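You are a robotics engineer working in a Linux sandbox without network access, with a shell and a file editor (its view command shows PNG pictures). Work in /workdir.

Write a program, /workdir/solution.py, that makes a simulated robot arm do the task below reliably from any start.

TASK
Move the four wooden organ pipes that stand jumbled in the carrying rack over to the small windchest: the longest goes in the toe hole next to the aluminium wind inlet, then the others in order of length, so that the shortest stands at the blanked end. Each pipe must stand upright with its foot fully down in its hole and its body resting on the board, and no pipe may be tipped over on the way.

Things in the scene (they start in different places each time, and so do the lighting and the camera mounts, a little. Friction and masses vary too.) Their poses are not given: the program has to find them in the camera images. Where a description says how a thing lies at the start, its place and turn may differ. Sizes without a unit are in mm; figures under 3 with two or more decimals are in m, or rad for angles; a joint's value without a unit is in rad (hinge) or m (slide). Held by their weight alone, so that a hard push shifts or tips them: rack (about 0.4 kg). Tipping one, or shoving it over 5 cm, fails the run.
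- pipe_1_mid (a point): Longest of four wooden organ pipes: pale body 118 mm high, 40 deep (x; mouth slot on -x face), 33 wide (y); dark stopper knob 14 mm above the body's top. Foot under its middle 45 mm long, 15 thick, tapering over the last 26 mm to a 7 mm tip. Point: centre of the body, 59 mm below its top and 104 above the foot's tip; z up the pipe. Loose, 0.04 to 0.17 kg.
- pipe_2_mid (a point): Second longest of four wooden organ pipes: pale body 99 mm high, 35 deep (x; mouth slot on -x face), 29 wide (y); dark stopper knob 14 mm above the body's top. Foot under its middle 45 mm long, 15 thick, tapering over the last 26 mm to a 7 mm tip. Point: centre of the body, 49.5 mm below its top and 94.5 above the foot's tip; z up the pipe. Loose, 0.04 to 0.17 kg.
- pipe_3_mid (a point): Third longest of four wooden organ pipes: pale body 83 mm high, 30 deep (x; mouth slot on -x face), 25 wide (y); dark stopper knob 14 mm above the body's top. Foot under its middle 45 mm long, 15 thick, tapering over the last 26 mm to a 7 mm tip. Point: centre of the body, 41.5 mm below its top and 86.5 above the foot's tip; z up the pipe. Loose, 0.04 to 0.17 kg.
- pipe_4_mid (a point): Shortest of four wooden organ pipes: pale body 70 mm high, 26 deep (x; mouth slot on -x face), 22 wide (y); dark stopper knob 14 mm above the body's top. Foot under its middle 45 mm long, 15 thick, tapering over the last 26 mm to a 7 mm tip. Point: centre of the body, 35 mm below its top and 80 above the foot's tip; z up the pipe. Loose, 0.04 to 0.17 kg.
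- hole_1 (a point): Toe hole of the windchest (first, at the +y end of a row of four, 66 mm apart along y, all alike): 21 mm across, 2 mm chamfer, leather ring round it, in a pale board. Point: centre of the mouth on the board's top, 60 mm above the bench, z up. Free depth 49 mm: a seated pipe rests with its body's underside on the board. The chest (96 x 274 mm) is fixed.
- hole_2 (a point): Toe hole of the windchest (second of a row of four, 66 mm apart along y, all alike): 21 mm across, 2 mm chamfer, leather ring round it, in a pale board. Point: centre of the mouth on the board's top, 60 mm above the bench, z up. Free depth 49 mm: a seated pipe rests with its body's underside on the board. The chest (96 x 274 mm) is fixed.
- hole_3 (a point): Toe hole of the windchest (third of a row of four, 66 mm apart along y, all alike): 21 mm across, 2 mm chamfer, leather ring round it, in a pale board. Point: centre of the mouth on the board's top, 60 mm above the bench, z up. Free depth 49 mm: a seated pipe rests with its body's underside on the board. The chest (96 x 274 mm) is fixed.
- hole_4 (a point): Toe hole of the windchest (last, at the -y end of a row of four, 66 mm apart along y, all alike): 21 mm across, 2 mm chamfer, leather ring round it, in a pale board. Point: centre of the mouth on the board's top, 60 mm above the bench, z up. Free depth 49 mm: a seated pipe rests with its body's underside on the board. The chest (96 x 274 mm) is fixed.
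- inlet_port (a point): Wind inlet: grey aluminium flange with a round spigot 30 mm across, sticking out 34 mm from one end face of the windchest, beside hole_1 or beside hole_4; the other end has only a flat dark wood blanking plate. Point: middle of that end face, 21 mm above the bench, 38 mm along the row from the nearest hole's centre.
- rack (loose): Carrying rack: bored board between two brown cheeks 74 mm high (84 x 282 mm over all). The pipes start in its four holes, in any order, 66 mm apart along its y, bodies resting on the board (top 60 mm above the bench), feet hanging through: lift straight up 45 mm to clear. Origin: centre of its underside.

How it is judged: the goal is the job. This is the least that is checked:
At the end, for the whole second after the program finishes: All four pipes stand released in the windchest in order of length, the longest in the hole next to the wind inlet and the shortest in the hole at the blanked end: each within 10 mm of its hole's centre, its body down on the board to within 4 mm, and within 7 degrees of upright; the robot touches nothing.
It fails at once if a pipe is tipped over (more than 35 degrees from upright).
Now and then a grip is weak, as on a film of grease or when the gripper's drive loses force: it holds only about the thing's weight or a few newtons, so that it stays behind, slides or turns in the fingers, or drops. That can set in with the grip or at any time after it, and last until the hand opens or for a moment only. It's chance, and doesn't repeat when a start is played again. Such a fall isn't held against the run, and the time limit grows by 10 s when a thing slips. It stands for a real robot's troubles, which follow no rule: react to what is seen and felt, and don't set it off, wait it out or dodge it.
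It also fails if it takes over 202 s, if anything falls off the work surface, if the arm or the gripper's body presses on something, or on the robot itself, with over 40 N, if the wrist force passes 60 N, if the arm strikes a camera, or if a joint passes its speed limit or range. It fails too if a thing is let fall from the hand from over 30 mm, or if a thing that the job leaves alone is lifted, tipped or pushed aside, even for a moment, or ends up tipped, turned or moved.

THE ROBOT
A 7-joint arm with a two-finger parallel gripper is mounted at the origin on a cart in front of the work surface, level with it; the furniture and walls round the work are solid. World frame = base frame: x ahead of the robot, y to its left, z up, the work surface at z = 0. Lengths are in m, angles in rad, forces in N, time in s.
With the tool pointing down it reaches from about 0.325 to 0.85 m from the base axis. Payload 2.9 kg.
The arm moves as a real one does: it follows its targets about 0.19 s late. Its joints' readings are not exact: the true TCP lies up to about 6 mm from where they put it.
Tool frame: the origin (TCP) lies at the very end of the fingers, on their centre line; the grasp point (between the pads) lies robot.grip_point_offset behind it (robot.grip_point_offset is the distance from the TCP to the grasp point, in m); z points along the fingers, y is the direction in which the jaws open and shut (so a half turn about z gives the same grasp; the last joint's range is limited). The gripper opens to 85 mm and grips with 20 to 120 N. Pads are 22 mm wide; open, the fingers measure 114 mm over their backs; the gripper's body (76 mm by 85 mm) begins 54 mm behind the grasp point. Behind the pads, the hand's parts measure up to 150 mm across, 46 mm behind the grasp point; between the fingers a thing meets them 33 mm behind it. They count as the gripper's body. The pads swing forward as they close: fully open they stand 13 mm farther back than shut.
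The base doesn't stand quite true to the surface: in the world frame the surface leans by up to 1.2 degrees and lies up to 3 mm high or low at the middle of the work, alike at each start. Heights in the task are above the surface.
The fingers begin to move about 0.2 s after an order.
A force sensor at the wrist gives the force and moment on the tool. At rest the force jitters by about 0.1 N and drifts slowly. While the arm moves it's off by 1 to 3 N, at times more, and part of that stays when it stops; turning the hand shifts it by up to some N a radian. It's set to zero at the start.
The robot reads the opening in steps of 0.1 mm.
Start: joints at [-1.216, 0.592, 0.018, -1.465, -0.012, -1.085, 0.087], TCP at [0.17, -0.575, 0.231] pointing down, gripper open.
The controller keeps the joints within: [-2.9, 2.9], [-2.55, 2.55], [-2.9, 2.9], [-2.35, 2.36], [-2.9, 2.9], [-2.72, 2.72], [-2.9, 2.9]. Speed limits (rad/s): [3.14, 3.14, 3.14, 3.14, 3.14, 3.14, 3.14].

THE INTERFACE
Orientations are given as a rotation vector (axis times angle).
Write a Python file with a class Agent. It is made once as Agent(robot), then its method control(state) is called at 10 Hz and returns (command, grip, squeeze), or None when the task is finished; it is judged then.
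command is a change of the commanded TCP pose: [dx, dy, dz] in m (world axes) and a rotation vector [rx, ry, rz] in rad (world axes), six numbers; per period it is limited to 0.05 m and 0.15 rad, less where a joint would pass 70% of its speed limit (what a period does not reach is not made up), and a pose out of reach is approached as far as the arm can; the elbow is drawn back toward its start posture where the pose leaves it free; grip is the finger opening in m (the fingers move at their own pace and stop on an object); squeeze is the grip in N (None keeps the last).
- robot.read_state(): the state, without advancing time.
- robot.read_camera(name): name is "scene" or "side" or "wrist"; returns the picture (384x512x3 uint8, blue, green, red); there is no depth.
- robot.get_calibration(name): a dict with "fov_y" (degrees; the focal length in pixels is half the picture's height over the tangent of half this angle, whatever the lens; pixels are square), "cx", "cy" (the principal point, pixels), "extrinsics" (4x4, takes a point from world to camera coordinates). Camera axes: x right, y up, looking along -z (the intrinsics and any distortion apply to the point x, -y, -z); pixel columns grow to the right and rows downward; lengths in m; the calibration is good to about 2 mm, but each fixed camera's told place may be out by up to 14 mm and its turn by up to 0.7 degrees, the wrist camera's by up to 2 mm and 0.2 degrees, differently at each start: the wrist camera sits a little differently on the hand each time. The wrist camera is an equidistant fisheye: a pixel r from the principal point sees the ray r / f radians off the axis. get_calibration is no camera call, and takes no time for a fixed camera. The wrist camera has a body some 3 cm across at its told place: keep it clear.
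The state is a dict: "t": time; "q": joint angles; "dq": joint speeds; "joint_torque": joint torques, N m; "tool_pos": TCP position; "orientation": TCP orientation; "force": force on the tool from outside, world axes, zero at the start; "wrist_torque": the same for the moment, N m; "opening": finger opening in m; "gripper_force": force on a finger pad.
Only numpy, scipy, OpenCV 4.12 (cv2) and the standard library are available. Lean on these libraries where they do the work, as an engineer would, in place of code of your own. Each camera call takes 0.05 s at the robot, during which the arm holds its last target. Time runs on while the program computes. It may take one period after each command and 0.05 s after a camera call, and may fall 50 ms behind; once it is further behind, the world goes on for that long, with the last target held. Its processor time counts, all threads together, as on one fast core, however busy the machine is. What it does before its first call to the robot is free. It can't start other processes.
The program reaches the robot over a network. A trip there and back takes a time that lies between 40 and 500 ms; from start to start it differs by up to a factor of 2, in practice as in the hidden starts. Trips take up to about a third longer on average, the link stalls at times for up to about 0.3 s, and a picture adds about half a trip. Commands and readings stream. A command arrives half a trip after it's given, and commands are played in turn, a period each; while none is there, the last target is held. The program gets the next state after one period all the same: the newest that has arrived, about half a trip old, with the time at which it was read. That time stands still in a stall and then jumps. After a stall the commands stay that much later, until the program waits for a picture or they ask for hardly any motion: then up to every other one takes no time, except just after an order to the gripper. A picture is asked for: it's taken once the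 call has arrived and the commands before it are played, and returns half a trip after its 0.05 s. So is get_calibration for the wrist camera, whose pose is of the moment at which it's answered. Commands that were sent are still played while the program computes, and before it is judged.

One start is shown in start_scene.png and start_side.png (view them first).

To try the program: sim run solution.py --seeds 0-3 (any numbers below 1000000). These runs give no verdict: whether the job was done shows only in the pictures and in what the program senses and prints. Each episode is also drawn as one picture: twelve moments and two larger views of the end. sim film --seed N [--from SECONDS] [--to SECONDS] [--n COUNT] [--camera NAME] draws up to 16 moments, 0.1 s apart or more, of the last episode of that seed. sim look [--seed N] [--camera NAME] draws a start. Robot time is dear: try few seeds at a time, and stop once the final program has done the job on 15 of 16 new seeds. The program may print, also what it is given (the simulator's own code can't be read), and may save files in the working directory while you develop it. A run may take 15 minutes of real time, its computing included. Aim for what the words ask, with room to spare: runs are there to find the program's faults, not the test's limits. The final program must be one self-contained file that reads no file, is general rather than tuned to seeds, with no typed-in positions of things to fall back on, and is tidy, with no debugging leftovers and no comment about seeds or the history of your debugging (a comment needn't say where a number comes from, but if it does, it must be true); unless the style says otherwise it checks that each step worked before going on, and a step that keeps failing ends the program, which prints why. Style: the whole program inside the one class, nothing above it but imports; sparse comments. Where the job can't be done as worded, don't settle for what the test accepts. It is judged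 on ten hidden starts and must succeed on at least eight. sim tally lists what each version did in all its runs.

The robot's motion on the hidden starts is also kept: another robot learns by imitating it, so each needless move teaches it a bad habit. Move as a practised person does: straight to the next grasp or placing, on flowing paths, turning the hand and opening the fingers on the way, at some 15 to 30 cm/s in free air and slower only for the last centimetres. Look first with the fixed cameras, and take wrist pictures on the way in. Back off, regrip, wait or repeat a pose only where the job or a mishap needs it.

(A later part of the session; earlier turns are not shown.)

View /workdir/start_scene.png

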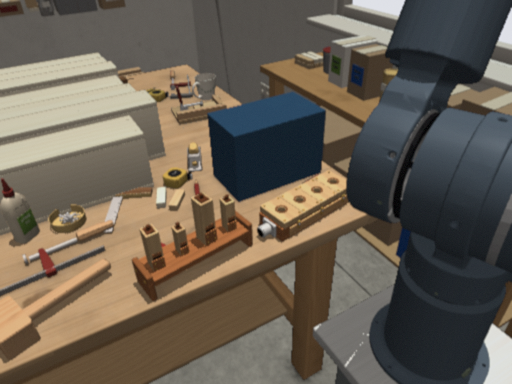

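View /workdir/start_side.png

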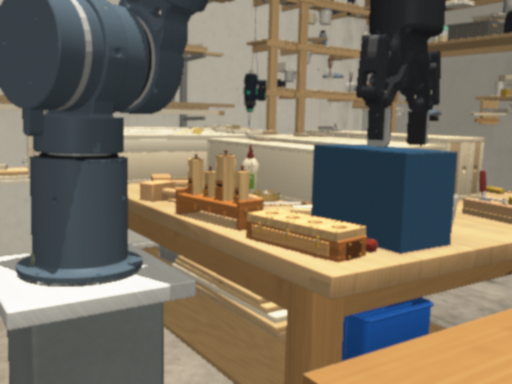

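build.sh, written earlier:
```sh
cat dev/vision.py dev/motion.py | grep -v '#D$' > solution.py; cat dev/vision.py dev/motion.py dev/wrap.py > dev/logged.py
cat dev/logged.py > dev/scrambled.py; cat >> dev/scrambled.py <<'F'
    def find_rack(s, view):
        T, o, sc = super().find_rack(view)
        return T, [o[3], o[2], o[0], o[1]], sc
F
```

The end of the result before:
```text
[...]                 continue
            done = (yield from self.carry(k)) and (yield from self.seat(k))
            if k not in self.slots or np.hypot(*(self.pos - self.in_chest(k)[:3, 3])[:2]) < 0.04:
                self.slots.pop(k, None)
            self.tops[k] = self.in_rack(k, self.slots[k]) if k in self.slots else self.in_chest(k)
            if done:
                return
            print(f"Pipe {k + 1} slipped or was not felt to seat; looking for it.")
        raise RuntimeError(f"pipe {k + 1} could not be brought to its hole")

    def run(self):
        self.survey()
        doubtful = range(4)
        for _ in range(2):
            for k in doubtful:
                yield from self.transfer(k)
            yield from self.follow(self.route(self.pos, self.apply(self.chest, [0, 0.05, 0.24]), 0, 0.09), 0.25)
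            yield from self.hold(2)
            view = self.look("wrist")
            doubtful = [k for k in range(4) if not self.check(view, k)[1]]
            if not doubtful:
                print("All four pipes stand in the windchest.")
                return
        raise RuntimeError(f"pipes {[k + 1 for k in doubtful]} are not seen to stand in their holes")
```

```bash
cd /workdir && sim film --seed 215 --from 41.5 --to 45.1 --n 6 --camera wrist; python3 -c "
import cv2,numpy as np
ims=[cv2.imread(f'pics/film_39_{s}.png')[-450:] for s in range(208,215)]
ims=[cv2.resize(i,None,fx=0.8,fy=0.8,interpolation=cv2.INTER_AREA) for i in ims]
cv2.imwrite('pics/endA.png',np.vstack(ims[:4]));cv2.imwrite('pics/endB.png',np.vstack(ims[4:]))
i=cv2.imread('pics/film_39_215.png')[675:,:600]
cv2.imwrite('pics/z215.png',cv2.resize(i[200:340,210:350],None,fx=6,fy=6,interpolation=cv2.INTER_CUBIC))
"; sim tally | tail -30; md5sum solution.py
```

View /workdir/pics/endA.png

View /workdir/pics/endB.png

View /workdir/pics/z215.png

```text
picture: /workdir/pics/part_0_215.png
version 1, dev/p0.py: 1 runs, on seeds 0; peak wrist force 0 N, highest fall 0 mm, largest shift of a thing to be left alone 0 mm
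version 2, dev/p1.py: 3 runs, on seeds 0-1,5; peak wrist force 2 N, highest fall 0 mm, largest shift of a thing to be left alone 0 mm
version 3, dev/logged.py: 1 runs, on seeds 0; peak wrist force 15 N, highest fall 0 mm, largest shift of a thing to be left alone 6 mm
version 4, dev/logged.py: 1 runs, on seeds 0; peak wrist force 29 N, highest fall 0 mm, largest shift of a thing to be left alone 21 mm
version 5, dev/logged.py: 3 runs, on seeds 1-3; peak wrist force 58 N, highest fall 0 mm, largest shift of a thing to be left alone 22 mm
version 6, dev/logged.py: 2 runs, on seeds 1,4; peak wrist force 29 N, highest fall 0 mm, largest shift of a thing to be left alone 23 mm
version 7, dev/logged.py: 4 runs, on seeds 5,8,12,14; peak wrist force 36 N, highest fall 0 mm, largest shift of a thing to be left alone 21 mm
version 8, dev/scrambled.py: 1 runs, on seeds 36; peak wrist force 21 N, highest fall 0 mm, largest shift of a thing to be left alone 21 mm
version 9, dev/logged.py: 4 runs, on seeds 100-103; peak wrist force 34 N, highest fall 0 mm, largest shift of a thing to be left alone 20 mm
version 10, dev/logged.py: 1 runs, on seeds 103; peak wrist force 21 N, highest fall 0 mm, largest shift of a thing to be left alone 20 mm
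version 11, dev/logged.py: 2 runs, on seeds 103-104; peak wrist force 26 N, highest fall 0 mm, largest shift of a thing to be left alone 25 mm
version 12, solution.py as it stands: 16 runs, on seeds 200-215; peak wrist force 32 N, highest fall 0 mm, largest shift of a thing to be left alone 25 mm
e7a926d380f226ca4ea5ea0103bf4d58  solution.py
```

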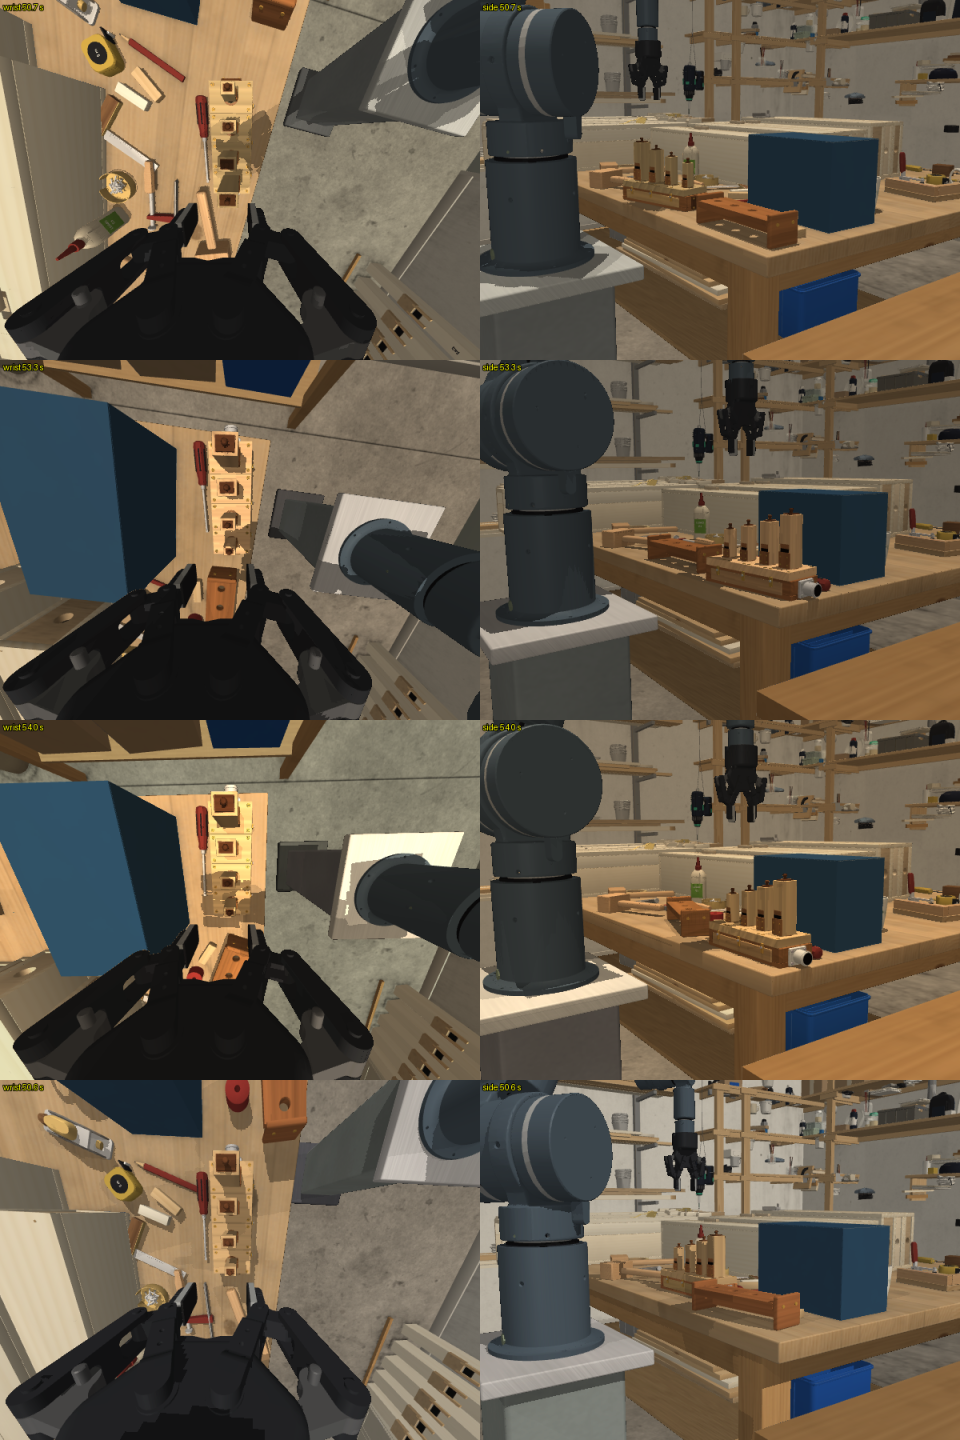

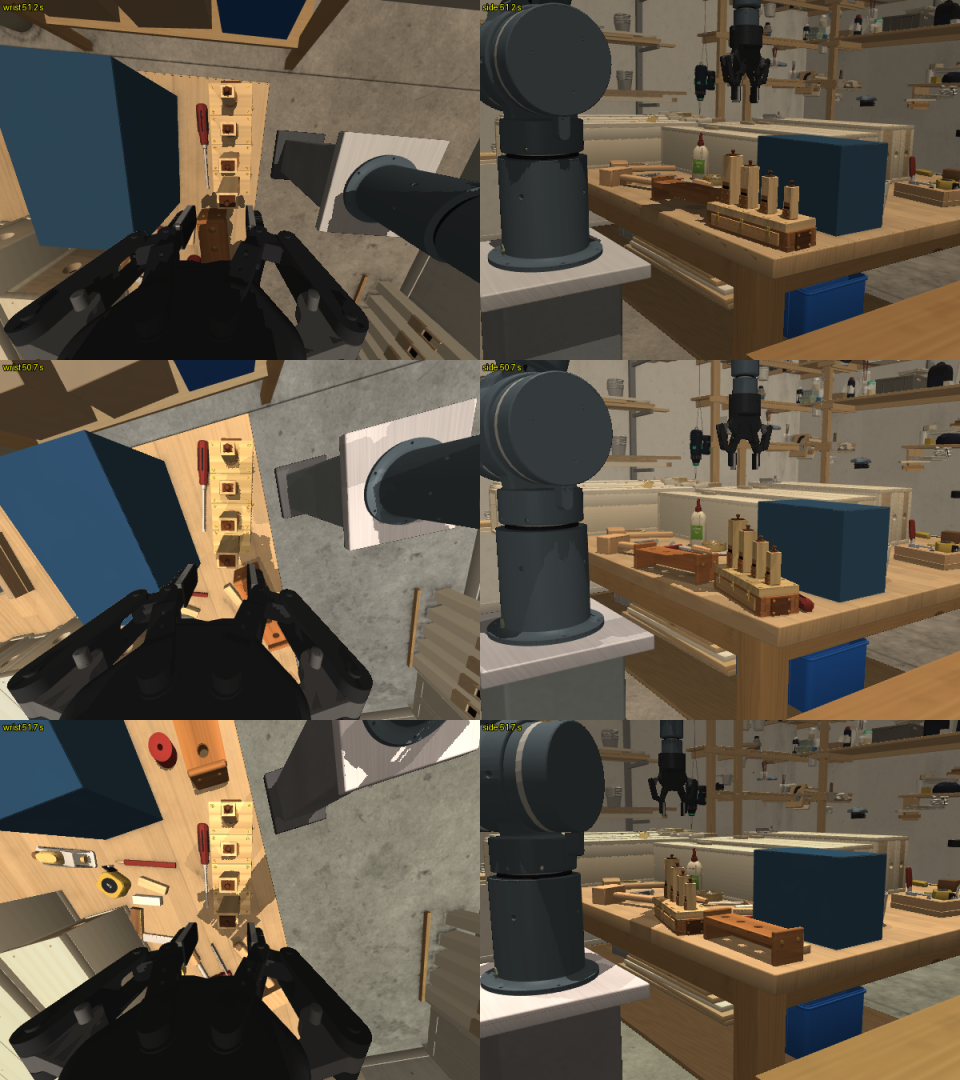

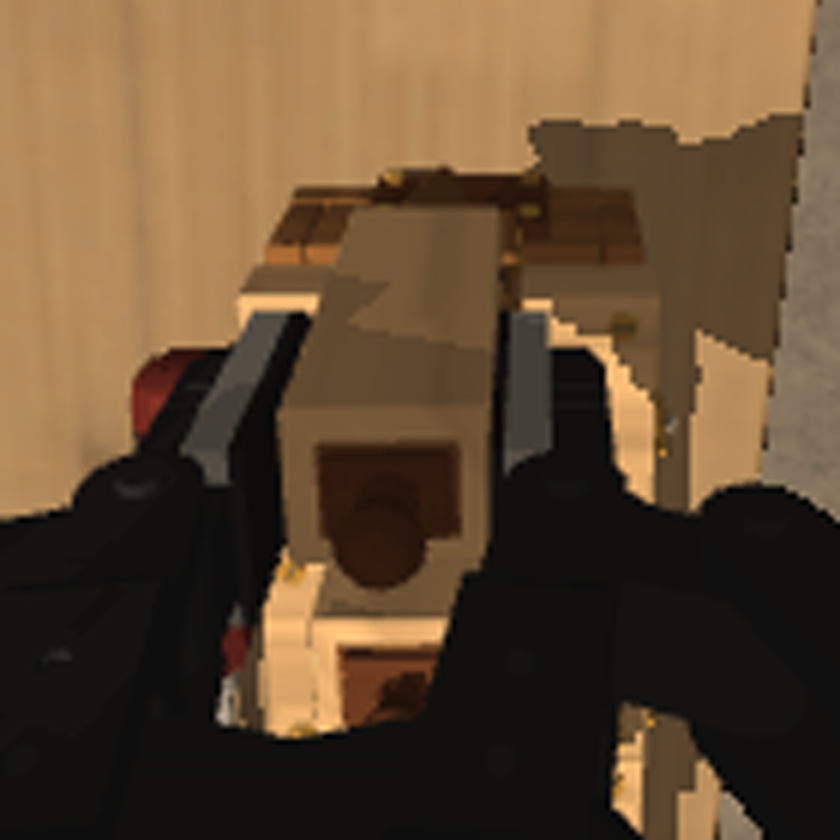

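```bash
cd /workdir && for s in 208 213 201; do sim film --seed $s --from 0 --to 51 --n 2 --camera side; done; sim film --help; ls -la pics | tail -8; sed -n 275,380p solution.py
```

View /workdir/pics/part_0_215.png

```text
picture: /workdir/pics/part_1_208.png
picture: /workdir/pics/part_2_213.png
picture: /workdir/pics/part_3_201.png
usage: sim film [-h] [--seed SEED] [--from START] [--to STOP] [--n N]
                [--camera CAMERA]

options:
  -h, --help       show this help message and exit
  --seed SEED
  --from START
  --to STOP
  --n N
  --camera CAMERA
-rw-r--r-- 1 agent agent  267795 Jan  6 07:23 look_7.png
-rw-r--r-- 1 agent agent  218770 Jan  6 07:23 look_8.png
-rw-r--r-- 1 agent agent  284078 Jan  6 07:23 look_9.png
-rw-r--r-- 1 agent agent  544219 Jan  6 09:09 part_0_215.png
-rw-r--r-- 1 agent agent  295024 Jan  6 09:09 part_1_208.png
-rw-r--r-- 1 agent agent  327253 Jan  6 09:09 part_2_213.png
-rw-r--r-- 1 agent agent  330648 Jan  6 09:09 part_3_201.png
-rw-r--r-- 1 agent agent  422699 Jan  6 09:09 z215.png
        scores = self.rim_score(view, k, poses)
        best = (scores - 8 * np.linalg.norm(shifts, axis=1)).argmax()
        (inner, out), (outer, _) = self.rim(k, self.WALL, 8), self.rim(k, 0, 8)
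        # The stopper stands a little proud of the rim; the pipe's flanks show against the dark pads.
        inner[:, 2] = np.where(out[:, 1] < 0, 0.0007, 0.0015)
        open_to_view, flank = out[:, 1] <= 0, out[:, 1] == 0
        sign = np.repeat([1, -1], [open_to_view.sum(), flank.sum()])
        edges = np.r_[inner[open_to_view], outer[flank]], np.r_[out[open_to_view], out[flank]], sign, sign > 0
        top = guess @ self.frame(shifts[best])
        for _ in range(2):
            top, _ = self.fit_edges(view, top, *edges, [0.002, 0.002, 0.002, 1e-3, 1e-3, 0.02])
        rise = top[2, 3] - guess[2, 3]
        if abs(rise) < 0.005:
            # No real slide: split the difference with the height at the grasp, along the line of sight.
            sight = top[:3, 3] - np.linalg.inv(view["T"])[:3, 3]
            top[:3, 3] -= sight / sight[2] * rise / 2
        # The body's lower edge tells the swing about the jaws' axis.
        sill = self.grid(np.linspace(-0.45, 0.45, 16) * depth, [-width / 2], [-height])
        swings = np.arange(-0.15, 0.151, 0.003)
        tops = [top @ self.frame(0, rot=Rotation.from_euler("x", a)) for a in swings]
        across = np.array([0.001, -0.001, 0.003, 0.006])[:, None, None] * [0, 1, 0]
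        uv = self.project(view, [self.apply(T, sill + across) for T in tops])
        step, face = 0, 0
        for name, unit in (("light", 0.25), ("pale", 0.1)):
            lines = self.pixels(view[name], uv) / unit
            step = step + np.abs(lines[:, 0] - lines[:, 1])
            face = face + np.abs(lines[:, 2:] - np.median(lines[:, 2:], axis=(1, 2), keepdims=True)).mean(1)
        cue = np.clip(step - 0.2, 0, 1).mean(1) - np.clip(face - 0.2, 0, 1).mean(1)
        i = (np.where(cue > 0.3, cue, 0) - 6 * np.abs(swings)).argmax()
        if cue[i] > 0.3:
            green = self.pixels(view["green"], uv)
            i = (np.abs(green[:, 0] - green[:, 1]).mean(1) * (np.abs(swings - swings[i]) < 0.002 / height)).argmax()
        return tops[i], scores[best]

    def fit_rings(self, view, chest, centres, sigma):
        """Chest pose fitted to the given holes' rings, and the points matched on each."""
        out = np.tile(self.circle(32), (len(centres), 1))
        pts = np.repeat(centres, 32, 0) + out * self.RING
        chest, matched = self.fit_edges(view, chest, pts, out, np.ones(len(pts)), np.full(len(pts), True), sigma)
        return chest, matched.reshape(-1, 32).sum(1)

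    # ---- motion ----

    def tool(self):
        return self.frame(self.state["tool_pos"], rot=Rotation.from_rotvec(self.state["orientation"]))

    def hold(self, periods):
        for _ in range(periods):
            yield self.pos, self.rot

    def hand(self, pos, yaw):
        """Tool pointing down, jaws across a pipe of this yaw as nearly as the last joint allows."""
        return Rotation.from_euler("xz", [np.pi, max(yaw - np.pi / 2, np.arctan2(pos[1], pos[0]) - 2.75)])

    def follow(self, points, speeds, rot=None, turn=(0.0, 1.0), blend=0.45):
        """Stream a smoothed polyline; the hand turns over the given share of the time."""
        points = np.vstack([self.pos, points])
        times = np.r_[0, np.cumsum(np.linalg.norm(np.diff(points, axis=0), axis=1) / speeds + 1e-6)]
        start = self.rot
        spin = np.zeros(3) if rot is None else (rot * start.inv()).as_rotvec()
        times *= max(1, 1.5 * np.linalg.norm(spin) / (turn[1] - turn[0]) / (times[-1] + blend))
        n = int(np.ceil((times[-1] + blend) / 0.1))
        lags = np.linspace(0, blend, 21)
        weights = np.minimum(np.minimum(lags, lags[::-1]), blend / 4)
        for u in np.arange(1, n + 1) / n:
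            t = u * (times[-1] + blend) - lags
            pos = np.array([np.interp(t, times, axis) @ weights for axis in points.T]) / weights.sum()
            share = np.clip((u - turn[0]) / (turn[1] - turn[0]), 0, 1)
            yield pos, Rotation.from_rotvec(spin * share ** 2 * (3 - 2 * share)) * start

    def until(self, steps, alarm):
        """Play steps unless the alarm goes off first; tell whether it did."""
        for step in steps:
            if alarm():
                return True
            yield step
        return bool(alarm())

    def brake(self):
        for share in (0.75, 0.6, 0.4):
            yield self.pos + self.step * share, self.rot

    def route(self, start, goal, hang, radius):
        """Shortest way over the standing pipes for a hand with something hanging below it."""
        path = np.linspace(start, goal, 61)
        # Bow out round the arm's base.
        path[1:-1, :2] *= np.maximum(1, 0.38 / np.hypot(*path[1:-1, :2].T))[:, None]
        racked = [k for k in self.tops if k in self.slots]
        for k, top in self.tops.items():
            # Until a close look, any pipe in the rack may be the tallest one left.
            height = top[2, 3] + (self.SIZE[min(racked), 2] - self.SIZE[k, 2] if k in racked else 0)
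            near = np.hypot(*(path[:, :2] - top[:2, 3]).T) < radius
            path[near, 2] = np.maximum(path[near, 2], height + self.KNOB + hang + 0.028)
        u = np.linspace(0, 1, len(path))
        outline = np.r_[np.c_[u, path[:, 2]], [[0, -1], [1, -1]]]
        upper = np.sort([i for i in ConvexHull(outline).vertices if i < len(path)])
        path[:, 2] = np.interp(u, u[upper], path[upper, 2])
        return np.vstack([start, path, goal])

    # ---- the job ----

    def look(self, name):
        image = self.robot.read_camera(name)
        self.state = self.robot.read_state()
        if name != "wrist":
            cal = self.robot.get_calibration(name)
```

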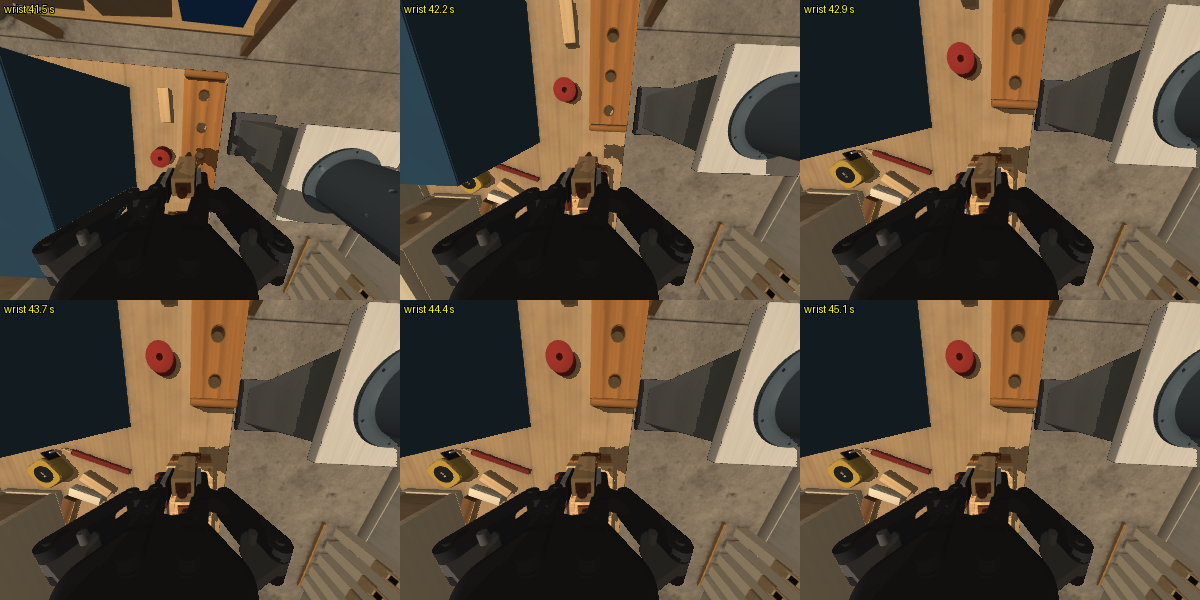

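```bash
cd /workdir && sim film --seed 215 --from 0 --to 45 --n 2 --camera scene; python3 -c "
import cv2,numpy as np,glob
out=[]
for f in ['pics/part_1_208.png','pics/part_2_213.png','pics/part_3_201.png']:
    i=cv2.imread(f);print(i.shape);out.append(i)
cv2.imwrite('pics/cmp.png',np.vstack(out))
"; ls -t pics | head -3
```

View /workdir/pics/cmp.png

View /workdir/pics/part_4_215.png

```text
picture: /workdir/pics/part_4_215.png
(450, 1200, 3)
(450, 1200, 3)
(450, 1200, 3)
cmp.png
part_4_215.png
part_3_201.png
```

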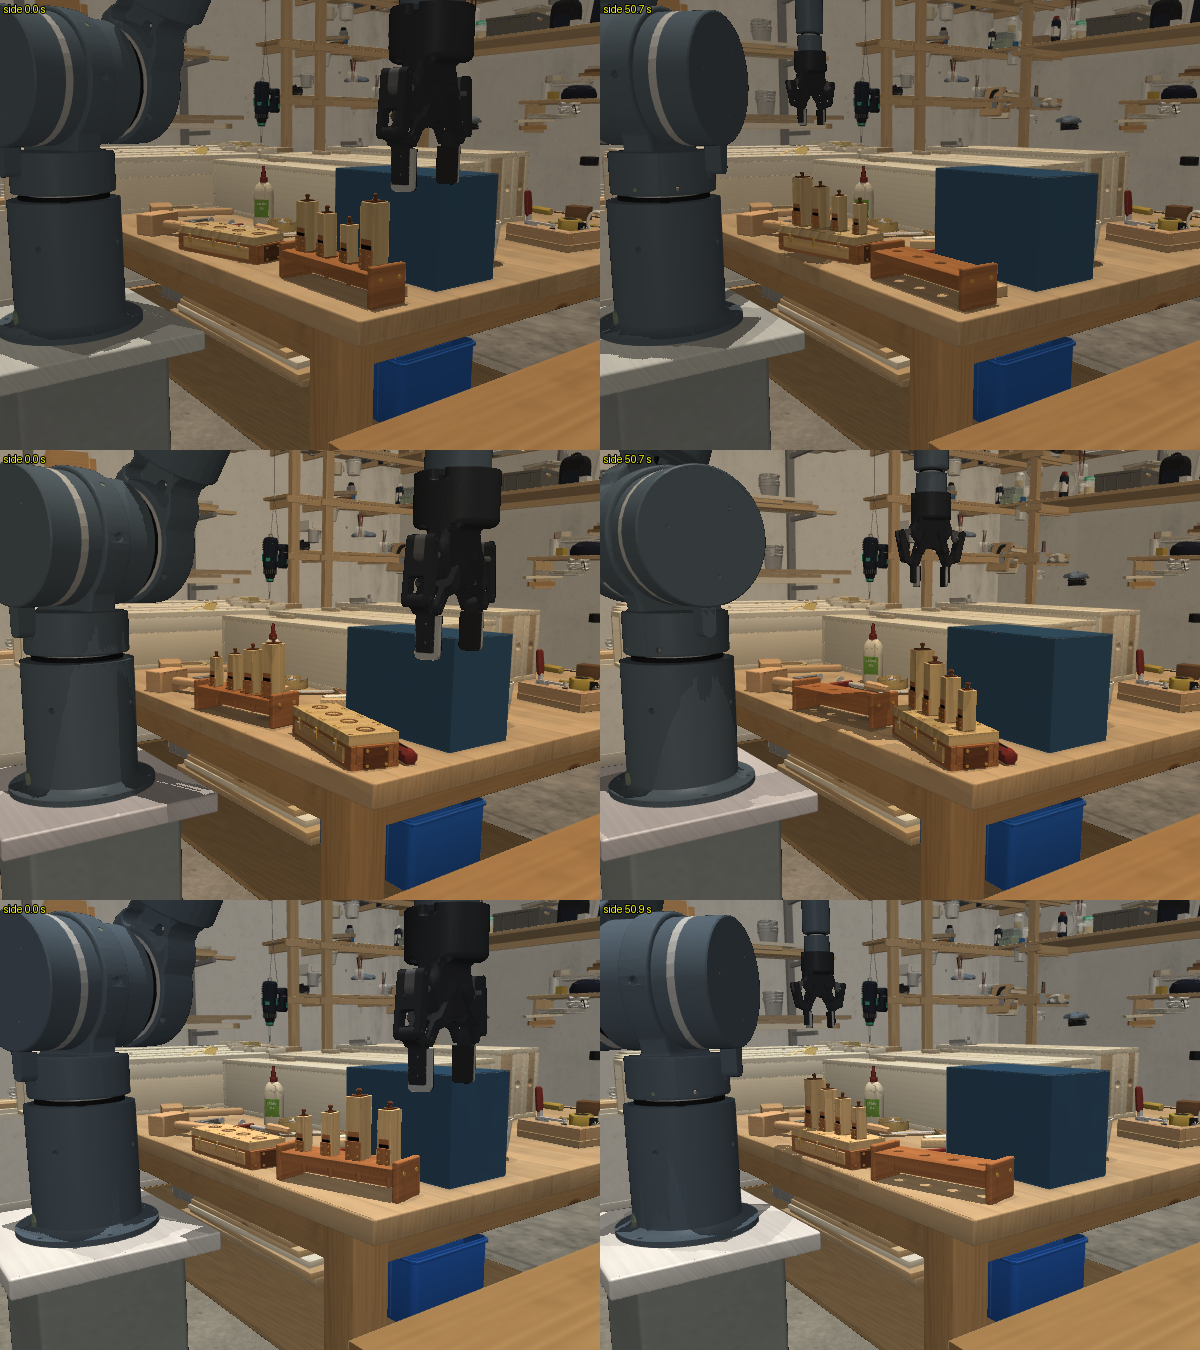

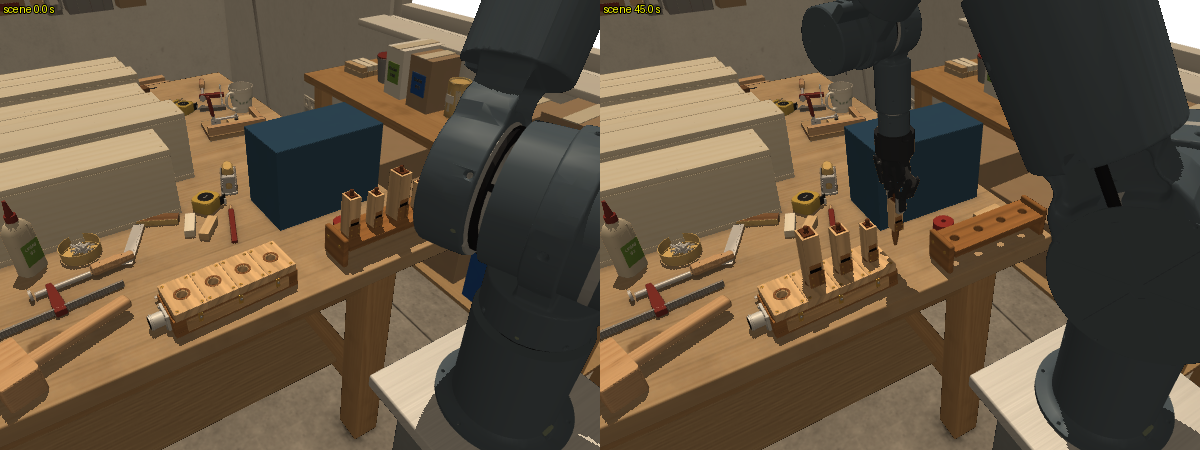

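```bash
cd /workdir && cat dev/v.py dev/build.sh dev/t7.py dev/t4.py; grep -n '#D' dev/vision.py dev/motion.py; ls dev data | head -150; python3 dev/v.py 18 3 9
```

```text
import sys;sys.path.insert(0,'dev')
from show import *
np.set_printoptions(precision=4,suppress=True,linewidth=170)
P,L=pickle.load(open(f'data/run_{int(sys.argv[1]):03d}.pkl','rb'))
ims=[p['im'] for p in P if p['fish']]
mosaic([cv2.resize(i[40:350,140:370],None,fx=2,fy=2,interpolation=cv2.INTER_CUBIC) for i in ims],4)
if len(sys.argv)>2:
  for s,p,g in L:
    if float(sys.argv[2])<=s['t']<=float(sys.argv[3]): print('%.2f'%s['t'],p,s['tool_pos'],s['force'].round(1),s['wrist_torque'].round(2),'%.4f %.0f %.3f'%(s['opening'],s['gripper_force'],g))
cat dev/vision.py dev/motion.py | grep -v '#D$' > solution.py; cat dev/vision.py dev/motion.py dev/wrap.py > dev/logged.py
cat dev/logged.py > dev/scrambled.py; cat >> dev/scrambled.py <<'F'
    def find_rack(s, view):
        T, o, sc = super().find_rack(view)
        return T, [o[3], o[2], o[0], o[1]], sc
F
import sys,pickle,numpy as np
np.set_printoptions(precision=1,suppress=True,linewidth=200)
print('height above seat:',np.array([24,21,18,15,12,9,6,3,1.5]))
for n in sys.argv[1:]:
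  P,L=pickle.load(open(f'data/run_{int(n):03d}.pkl','rb'))
  T=np.array([s['t'] for s,_,_ in L]);X=np.array([s['tool_pos'] for s,_,_ in L]);Q=np.array([s['wrist_torque'] for s,_,_ in L]);F=np.array([s['force'] for s,_,_ in L]);G=np.array([g for _,_,g in L])
  for p in P:
    if not p['fish'] or 0 in p['tops'] or p['st']['tool_pos'][2]>.25: continue
    i=np.argmax(T>p['st']['t']-1e-6);j=i+np.argmax(G[i:]>0);h=(X[i:j,2]-X[j,2])*1e3
    print(n,np.interp([24,21,18,15,12,9,6,3,1.5],h[::-1],((Q[i:j,0]-Q[i,0])/.3)[::-1]),'peak',np.linalg.norm(F,axis=1).max().round(),T[np.linalg.norm(F,axis=1).argmax()])
import sys;sys.path.insert(0,'dev');sys.path.insert(0,'.')
from show import *
from solution import *
np.set_printoptions(precision=2,suppress=True,linewidth=170)
A=Agent.__new__(Agent);out=[]
for n in sys.argv[1:]:
  P,L=pickle.load(open(f'data/run_{int(n):03d}.pkl','rb'))
  for p in P:
    if not p['fish'] or len(p['tops'])==4: continue
    k=[k for k in range(4) if k not in p['tops']][0]
    if p['st']['tool_pos'][2]>.25: continue
    w=A.make_view(p['im'],p['cal'],p['ex'],True);A.state=p['st']
    g=A.tool()@p['held'];T,s=A.find_held(w,k,g)
    d,wd,h=A.SIZE[k]
    im=cv2.resize(p['im'],None,fx=5,fy=5,interpolation=cv2.INTER_CUBIC)
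    pts=np.vstack([A.rim(k,0,8)[0],A.grid(np.linspace(-.5,.5,8)*d,[-wd/2],[-h]),A.grid([-d/2,d/2],[-wd/2],np.linspace(-h,0,8)),[[0,0,-h-.045]]])
    for q in A.project(w,A.apply(T,pts)): cv2.circle(im,tuple(((q+.5)*5-.5).round().astype(int)),1,(0,255,0),-1)
    out.append(im[150*5:280*5,175*5:270*5])
    print(n,k,(np.linalg.inv(g)@T)[:3,3]*1e3,Rotation.from_matrix((A.tool()[:3,:3]@Rotation.from_euler("xz", [np.pi, -np.pi / 2]).as_matrix()).T@T[:3,:3]).as_rotvec()*1e3,p['held'][:3,3]*1e3)
mosaic(out,4)
dev/motion.py:88:        print('survey %.2f %.2f %.2f' % (chest_score, rack_score, inlet), np.array(slots), self.chest[:3, 3], self.rack[:3, 3])#D
dev/motion.py:138:                print('top', k, j, top[:3, 3] - guess[:3, 3], 'z %.4f yaw %.2f score %.2f' % (top[2, 3] - self.SIZE[k, 2], self.yaw_of(top) - self.yaw_of(self.rack), score))#D
dev/motion.py:167:        print('grip %.4f %.1f' % (self.state['opening'], self.state['gripper_force']), self.state['force'], top[:3,3]-self.state['tool_pos'])#D
dev/motion.py:206:            print('ALARM', self.state['t'], self.state['opening'], self.state['gripper_force'], self.pos - start)#D
dev/motion.py:211:            print('after alarm', score, self.state['opening'], self.state['gripper_force'], top[:3,3]-(self.tool() @ self.held)[:3,3])#D
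dev/motion.py:237:            guess = self.tool() @ self.held#D
dev/motion.py:238:            print('held', top[:3, 3] - guess[:3, 3], Rotation.from_matrix(guess[:3,:3].T@top[:3,:3]).as_rotvec()[0].round(3), round(score,2), end=' ')#D
dev/motion.py:244:            print('chest', chest[:3, 3] - self.chest[:3, 3], 'dyaw %.3f' % (self.yaw_of(chest) - self.yaw_of(self.chest)), counts)#D
dev/motion.py:261:        print('   hole', hole, count, 'move', self.seated(k)[0] - self.pos)#D
dev/motion.py:267:        tq, f0 = self.state["wrist_torque"], self.state['force']#D
dev/motion.py:281:        print('   lower', stopped, 'short %.4f' % short, (self.state['force']-f0).round(1), (self.state["wrist_torque"]-tq).round(2), 'gf %.0f t %.1f' % (self.state['gripper_force'], self.state['t']))#D
dev/motion.py:311:        print('check', k, error, round(score, 2))#D
data:
p0.pkl
p1_0.pkl
p1_1.pkl
p1_2.pkl
run_000.pkl
run_001.pkl
run_002.pkl
run_003.pkl
run_004.pkl
run_005.pkl
run_006.pkl
run_007.pkl
run_008.pkl
run_009.pkl
run_010.pkl
run_011.pkl
run_012.pkl
run_013.pkl
run_014.pkl
run_015.pkl
run_016.pkl
run_017.pkl
run_018.pkl

dev:
build.sh
g.py
logged.py
motion.py
p0.py
p1.py
scrambled.py
show.py
t1.py
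t2.py
t3.py
t4.py
t5.py
t6.py
t7.py
v.py
vision.py
wrap.py
3.09 [ 0.4453 -0.0869  0.2513] [ 0.3865 -0.1955  0.2512] [-0.9 -1.2  0.3] [-0.03  0.02  0.  ] 0.0699 0 0.070
3.19 [ 0.4563 -0.0672  0.2522] [ 0.3989 -0.1706  0.2507] [ 0.2 -0.4  0.4] [0.   0.   0.01] 0.0699 0 0.070
3.28 [ 0.4636 -0.0542  0.2527] [ 0.4099 -0.1485  0.2512] [-0.5 -0.1 -1. ] [0.01 0.03 0.01] 0.0699 0 0.070
3.38 [ 0.4671 -0.048   0.253 ] [ 0.4238 -0.1253  0.2548] [-1.  -0.4  0.2] [0.01 0.04 0.01] 0.0699 0 0.070
3.49 [ 0.4676 -0.047   0.253 ] [ 0.4386 -0.1002  0.2575] [-0.6  0.9 -0.4] [0.03 0.01 0.01] 0.0699 0 0.070
3.58 [ 0.4676 -0.047   0.253 ] [ 0.4483 -0.0826  0.2581] [ 1.  -0.2 -0.8] [ 0.06 -0.    0.01] 0.0699 0 0.070
3.68 [ 0.4676 -0.047   0.253 ] [ 0.4578 -0.0648  0.2584] [ 1.  -0.1  0.1] [ 0.07 -0.01  0.02] 0.0699 0 0.070
3.78 [ 0.4676 -0.047   0.253 ] [ 0.4628 -0.0551  0.2586] [-0.   0.3  0.2] [0.04 0.01 0.02] 0.0699 0 0.070
3.89 [ 0.4677 -0.047   0.2516] [ 0.4654 -0.0503  0.2571] [ 0.  -0.1  0.4] [ 0.03 -0.    0.02] 0.0699 0 0.070
4.29 [ 0.4681 -0.0468  0.2442] [ 0.467  -0.0466  0.2534] [-0.3 -0.8 -0. ] [-0.01  0.01  0.01] 0.0699 0 0.070
4.40 [ 0.4687 -0.0464  0.2308] [ 0.4667 -0.0474  0.2535] [-0.2 -0.6 -0.1] [-0.01  0.    0.01] 0.0699 0 0.070
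4.51 [ 0.4694 -0.0459  0.2159] [ 0.4666 -0.0476  0.2534] [-0.3 -0.5  0.1] [ 0.01 -0.    0.  ] 0.0699 0 0.070
4.61 [ 0.4699 -0.0456  0.201 ] [ 0.4661 -0.048   0.2526] [-0.2 -0.4  0.2] [-0.01 -0.01  0.01] 0.0699 0 0.070
4.71 [ 0.47   -0.0455  0.1861] [ 0.4664 -0.0485  0.2495] [-2.1 -0.3  0.3] [-0.    0.11  0.  ] 0.0699 0 0.070
4.80 [ 0.47   -0.0455  0.1714] [ 0.4715 -0.0476  0.2413] [ 0.6 -0.6  1.9] [ 0.01 -0.05  0.02] 0.0699 0 0.070
4.89 [ 0.47   -0.0455  0.1597] [ 0.4699 -0.0469  0.2273] [-1.3 -0.7 -0.2] [-0.    0.05  0.02] 0.0699 0 0.070
5.00 [ 0.47   -0.0455  0.1525] [ 0.47   -0.0465  0.2111] [-0.3 -0.6 -0.1] [0.01 0.   0.01] 0.0699 0 0.070
5.11 [ 0.47   -0.0455  0.1495] [ 0.4705 -0.0462  0.1949] [-0.4 -0.6  0.3] [ 0.   -0.01  0.01] 0.0699 0 0.070
5.21 [ 0.47   -0.0455  0.149 ] [ 0.4706 -0.0461  0.1802] [-0.1 -0.2 -0.5] [-0.01  0.    0.01] 0.0699 0 0.070
5.31 [ 0.47   -0.0455  0.149 ] [ 0.4703 -0.046   0.1671] [-1.  -1.  -0.8] [0.   0.   0.02] 0.0699 0 0.000
5.40 [ 0.47   -0.0455  0.149 ] [ 0.4697 -0.0459  0.1579] [ 0.1 -0.7 -1. ] [ 0.01 -0.    0.01] 0.0699 0 0.000
5.49 [ 0.47   -0.0455  0.1495] [ 0.469  -0.046   0.1527] [-0.  -0.2 -0.6] [0.   0.01 0.01] 0.0699 0 0.000
5.61 [ 0.47   -0.0455  0.15  ] [ 0.4692 -0.046   0.1506] [-0.3 -0.6 -0.2] [-0.01 -0.    0.  ] 0.0699 0 0.000
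5.69 [ 0.47   -0.0455  0.15  ] [ 0.4694 -0.046   0.1504] [-0.3 -0.6  0.2] [0.01 0.01 0.01] 0.0699 0 0.000
5.80 [ 0.47   -0.0455  0.15  ] [ 0.4693 -0.046   0.1503] [-0.2 -0.3  0. ] [ 0.01 -0.    0.01] 0.0557 0 0.000
5.90 [ 0.47   -0.0455  0.15  ] [ 0.4689 -0.046   0.15  ] [ 0.3 -0.5  0.6] [-0.02 -0.12  0.02] 0.0407 0 0.000
6.01 [ 0.47   -0.0455  0.1502] [ 0.4688 -0.046   0.1502] [ 1.  -0.8  2.6] [-0.   -0.32  0.  ] 0.0396 23 0.000
6.10 [ 0.47   -0.0455  0.1518] [ 0.4686 -0.046   0.1501] [ 1.5 -0.4  4. ] [ 0.   -0.41  0.  ] 0.0396 23 0.000
6.21 [ 0.47   -0.0455  0.1567] [ 0.4686 -0.0461  0.1501] [ 2.2 -0.2  6.7] [ 0.06 -0.59  0.  ] 0.0397 23 0.000
6.30 [ 0.47   -0.0455  0.1682] [ 0.4685 -0.0461  0.1501] [ 3.1 -0.2  8.9] [ 0.1  -0.78  0.  ] 0.0397 24 0.000
6.40 [ 0.47   -0.0455  0.186 ] [ 0.4684 -0.0461  0.1501] [ 4.1 -0.4  7.2] [ 0.08 -0.89  0.01] 0.0397 24 0.000
6.51 [ 0.47   -0.0454  0.2087] [ 0.4677 -0.0462  0.1501] [ 2.3 -0.1  8.3] [ 0.09 -0.73  0.01] 0.0397 24 0.000
6.60 [ 0.4701 -0.0444  0.2331] [ 0.4667 -0.0462  0.1502] [-0.2 -0.8 -0.8] [-0.04 -0.51  0.  ] 0.0396 23 0.000
6.70 [ 0.4702 -0.0425  0.2574] [ 0.4637 -0.0459  0.1545] [-0.3 -0.1 -3.3] [-0.01 -0.13  0.01] 0.0396 22 0.000
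6.80 [ 0.4704 -0.0396  0.2817] [ 0.4646 -0.0453  0.1693] [ 0.  -0.8 -1.9] [-0.   -0.01  0.  ] 0.0396 22 0.000
6.89 [ 0.4707 -0.0351  0.3047] [ 0.4656 -0.0443  0.1873] [-0.2 -0.9 -1.9] [-0.02 -0.01  0.02] 0.0396 22 0.000
6.99 [ 0.4714 -0.0258  0.3221] [ 0.4661 -0.0429  0.2097] [-0.5 -0.8 -1.8] [-0.   -0.01  0.02] 0.0396 22 0.000
7.10 [ 0.4725 -0.0104  0.3324] [ 0.4668 -0.0416  0.2358] [-0.7 -1.4 -0.9] [-0.02 -0.    0.01] 0.0396 22 0.000
7.20 [0.474 0.011 0.336] [ 0.4672 -0.0393  0.26  ] [-0.5 -0.3 -2. ] [-0.01 -0.01  0.01] 0.0396 22 0.000
7.31 [0.4757 0.0352 0.3361] [ 0.4674 -0.0364  0.2856] [-1.2 -0.7 -1.7] [-0.04 -0.02  0.01] 0.0396 22 0.000
7.40 [0.4774 0.0596 0.3356] [ 0.4676 -0.032   0.3046] [-0.1 -1.  -1.1] [-0.05  0.    0.01] 0.0396 22 0.000
7.51 [0.4791 0.0838 0.3341] [ 0.4684 -0.021   0.3209] [ 0.1 -1.7  0.1] [-0.1   0.01 -0.  ] 0.0396 22 0.000
7.60 [0.4808 0.108  0.3316] [ 0.4697 -0.0048  0.3283] [ 0.4 -1.5 -0.4] [-0.05  0.01  0.  ] 0.0396 22 0.000
7.70 [0.4825 0.1322 0.3283] [0.4711 0.0166 0.3315] [-0.3 -1.8 -1.3] [-0.03  0.    0.02] 0.0396 22 0.000
7.80 [0.4842 0.1563 0.3248] [0.4726 0.0401 0.3328] [-0.3  0.2 -1.6] [-0.01  0.01  0.01] 0.0396 22 0.000
7.90 [0.4859 0.1805 0.3213] [0.4746 0.064  0.3348] [ 0.7 -0.5 -1.5] [-0.01  0.01  0.01] 0.0396 22 0.000
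8.01 [0.4876 0.2046 0.3178] [0.4767 0.09   0.3354] [-0.3 -0.2 -0.5] [ 0.   -0.    0.01] 0.0396 22 0.000
8.11 [0.4893 0.2287 0.3143] [0.4778 0.1138 0.3326] [-1.  -1.  -0.9] [-0.01  0.02  0.  ] 0.0396 22 0.000
8.19 [0.491  0.2529 0.3108] [0.4786 0.1335 0.3297] [ 0.1 -1.1 -0.7] [-0.01 -0.    0.02] 0.0396 22 0.000
8.30 [0.4927 0.277  0.3074] [0.4802 0.1593 0.3259] [-0.7 -0.5 -1.3] [-0.01  0.    0.02] 0.0396 22 0.000
8.40 [0.4945 0.3011 0.3039] [0.482  0.1832 0.3224] [-0.7 -0.6 -1.6] [-0.01  0.01  0.01] 0.0396 22 0.000
8.50 [0.4961 0.3251 0.3004] [0.4843 0.2073 0.3189] [-0.5 -1.5 -1.9] [-0.02  0.02  0.01] 0.0396 22 0.000
8.61 [0.4976 0.3454 0.2975] [0.4873 0.2339 0.315 ] [-0.1 -1.1 -0.7] [-0.01  0.    0.01] 0.0396 22 0.000
8.70 [0.4985 0.3588 0.2955] [0.4894 0.2563 0.3118] [-0.4 -0.4 -0.9] [0.01 0.   0.02] 0.0396 22 0.000
8.81 [0.499  0.3653 0.2946] [0.4911 0.2821 0.3079] [-0.4  0.  -1.1] [-0.01  0.    0.01] 0.0396 22 0.000
8.91 [0.499  0.3663 0.2944] [0.4929 0.3061 0.3043] [ 0.1 -0.  -1.5] [0.02 0.   0.01] 0.0396 22 0.000
8.99 [0.499  0.3663 0.2944] [0.4941 0.3247 0.3012] [-0.1  0.6 -0.8] [ 0.05 -0.    0.02] 0.0396 22 0.000
```

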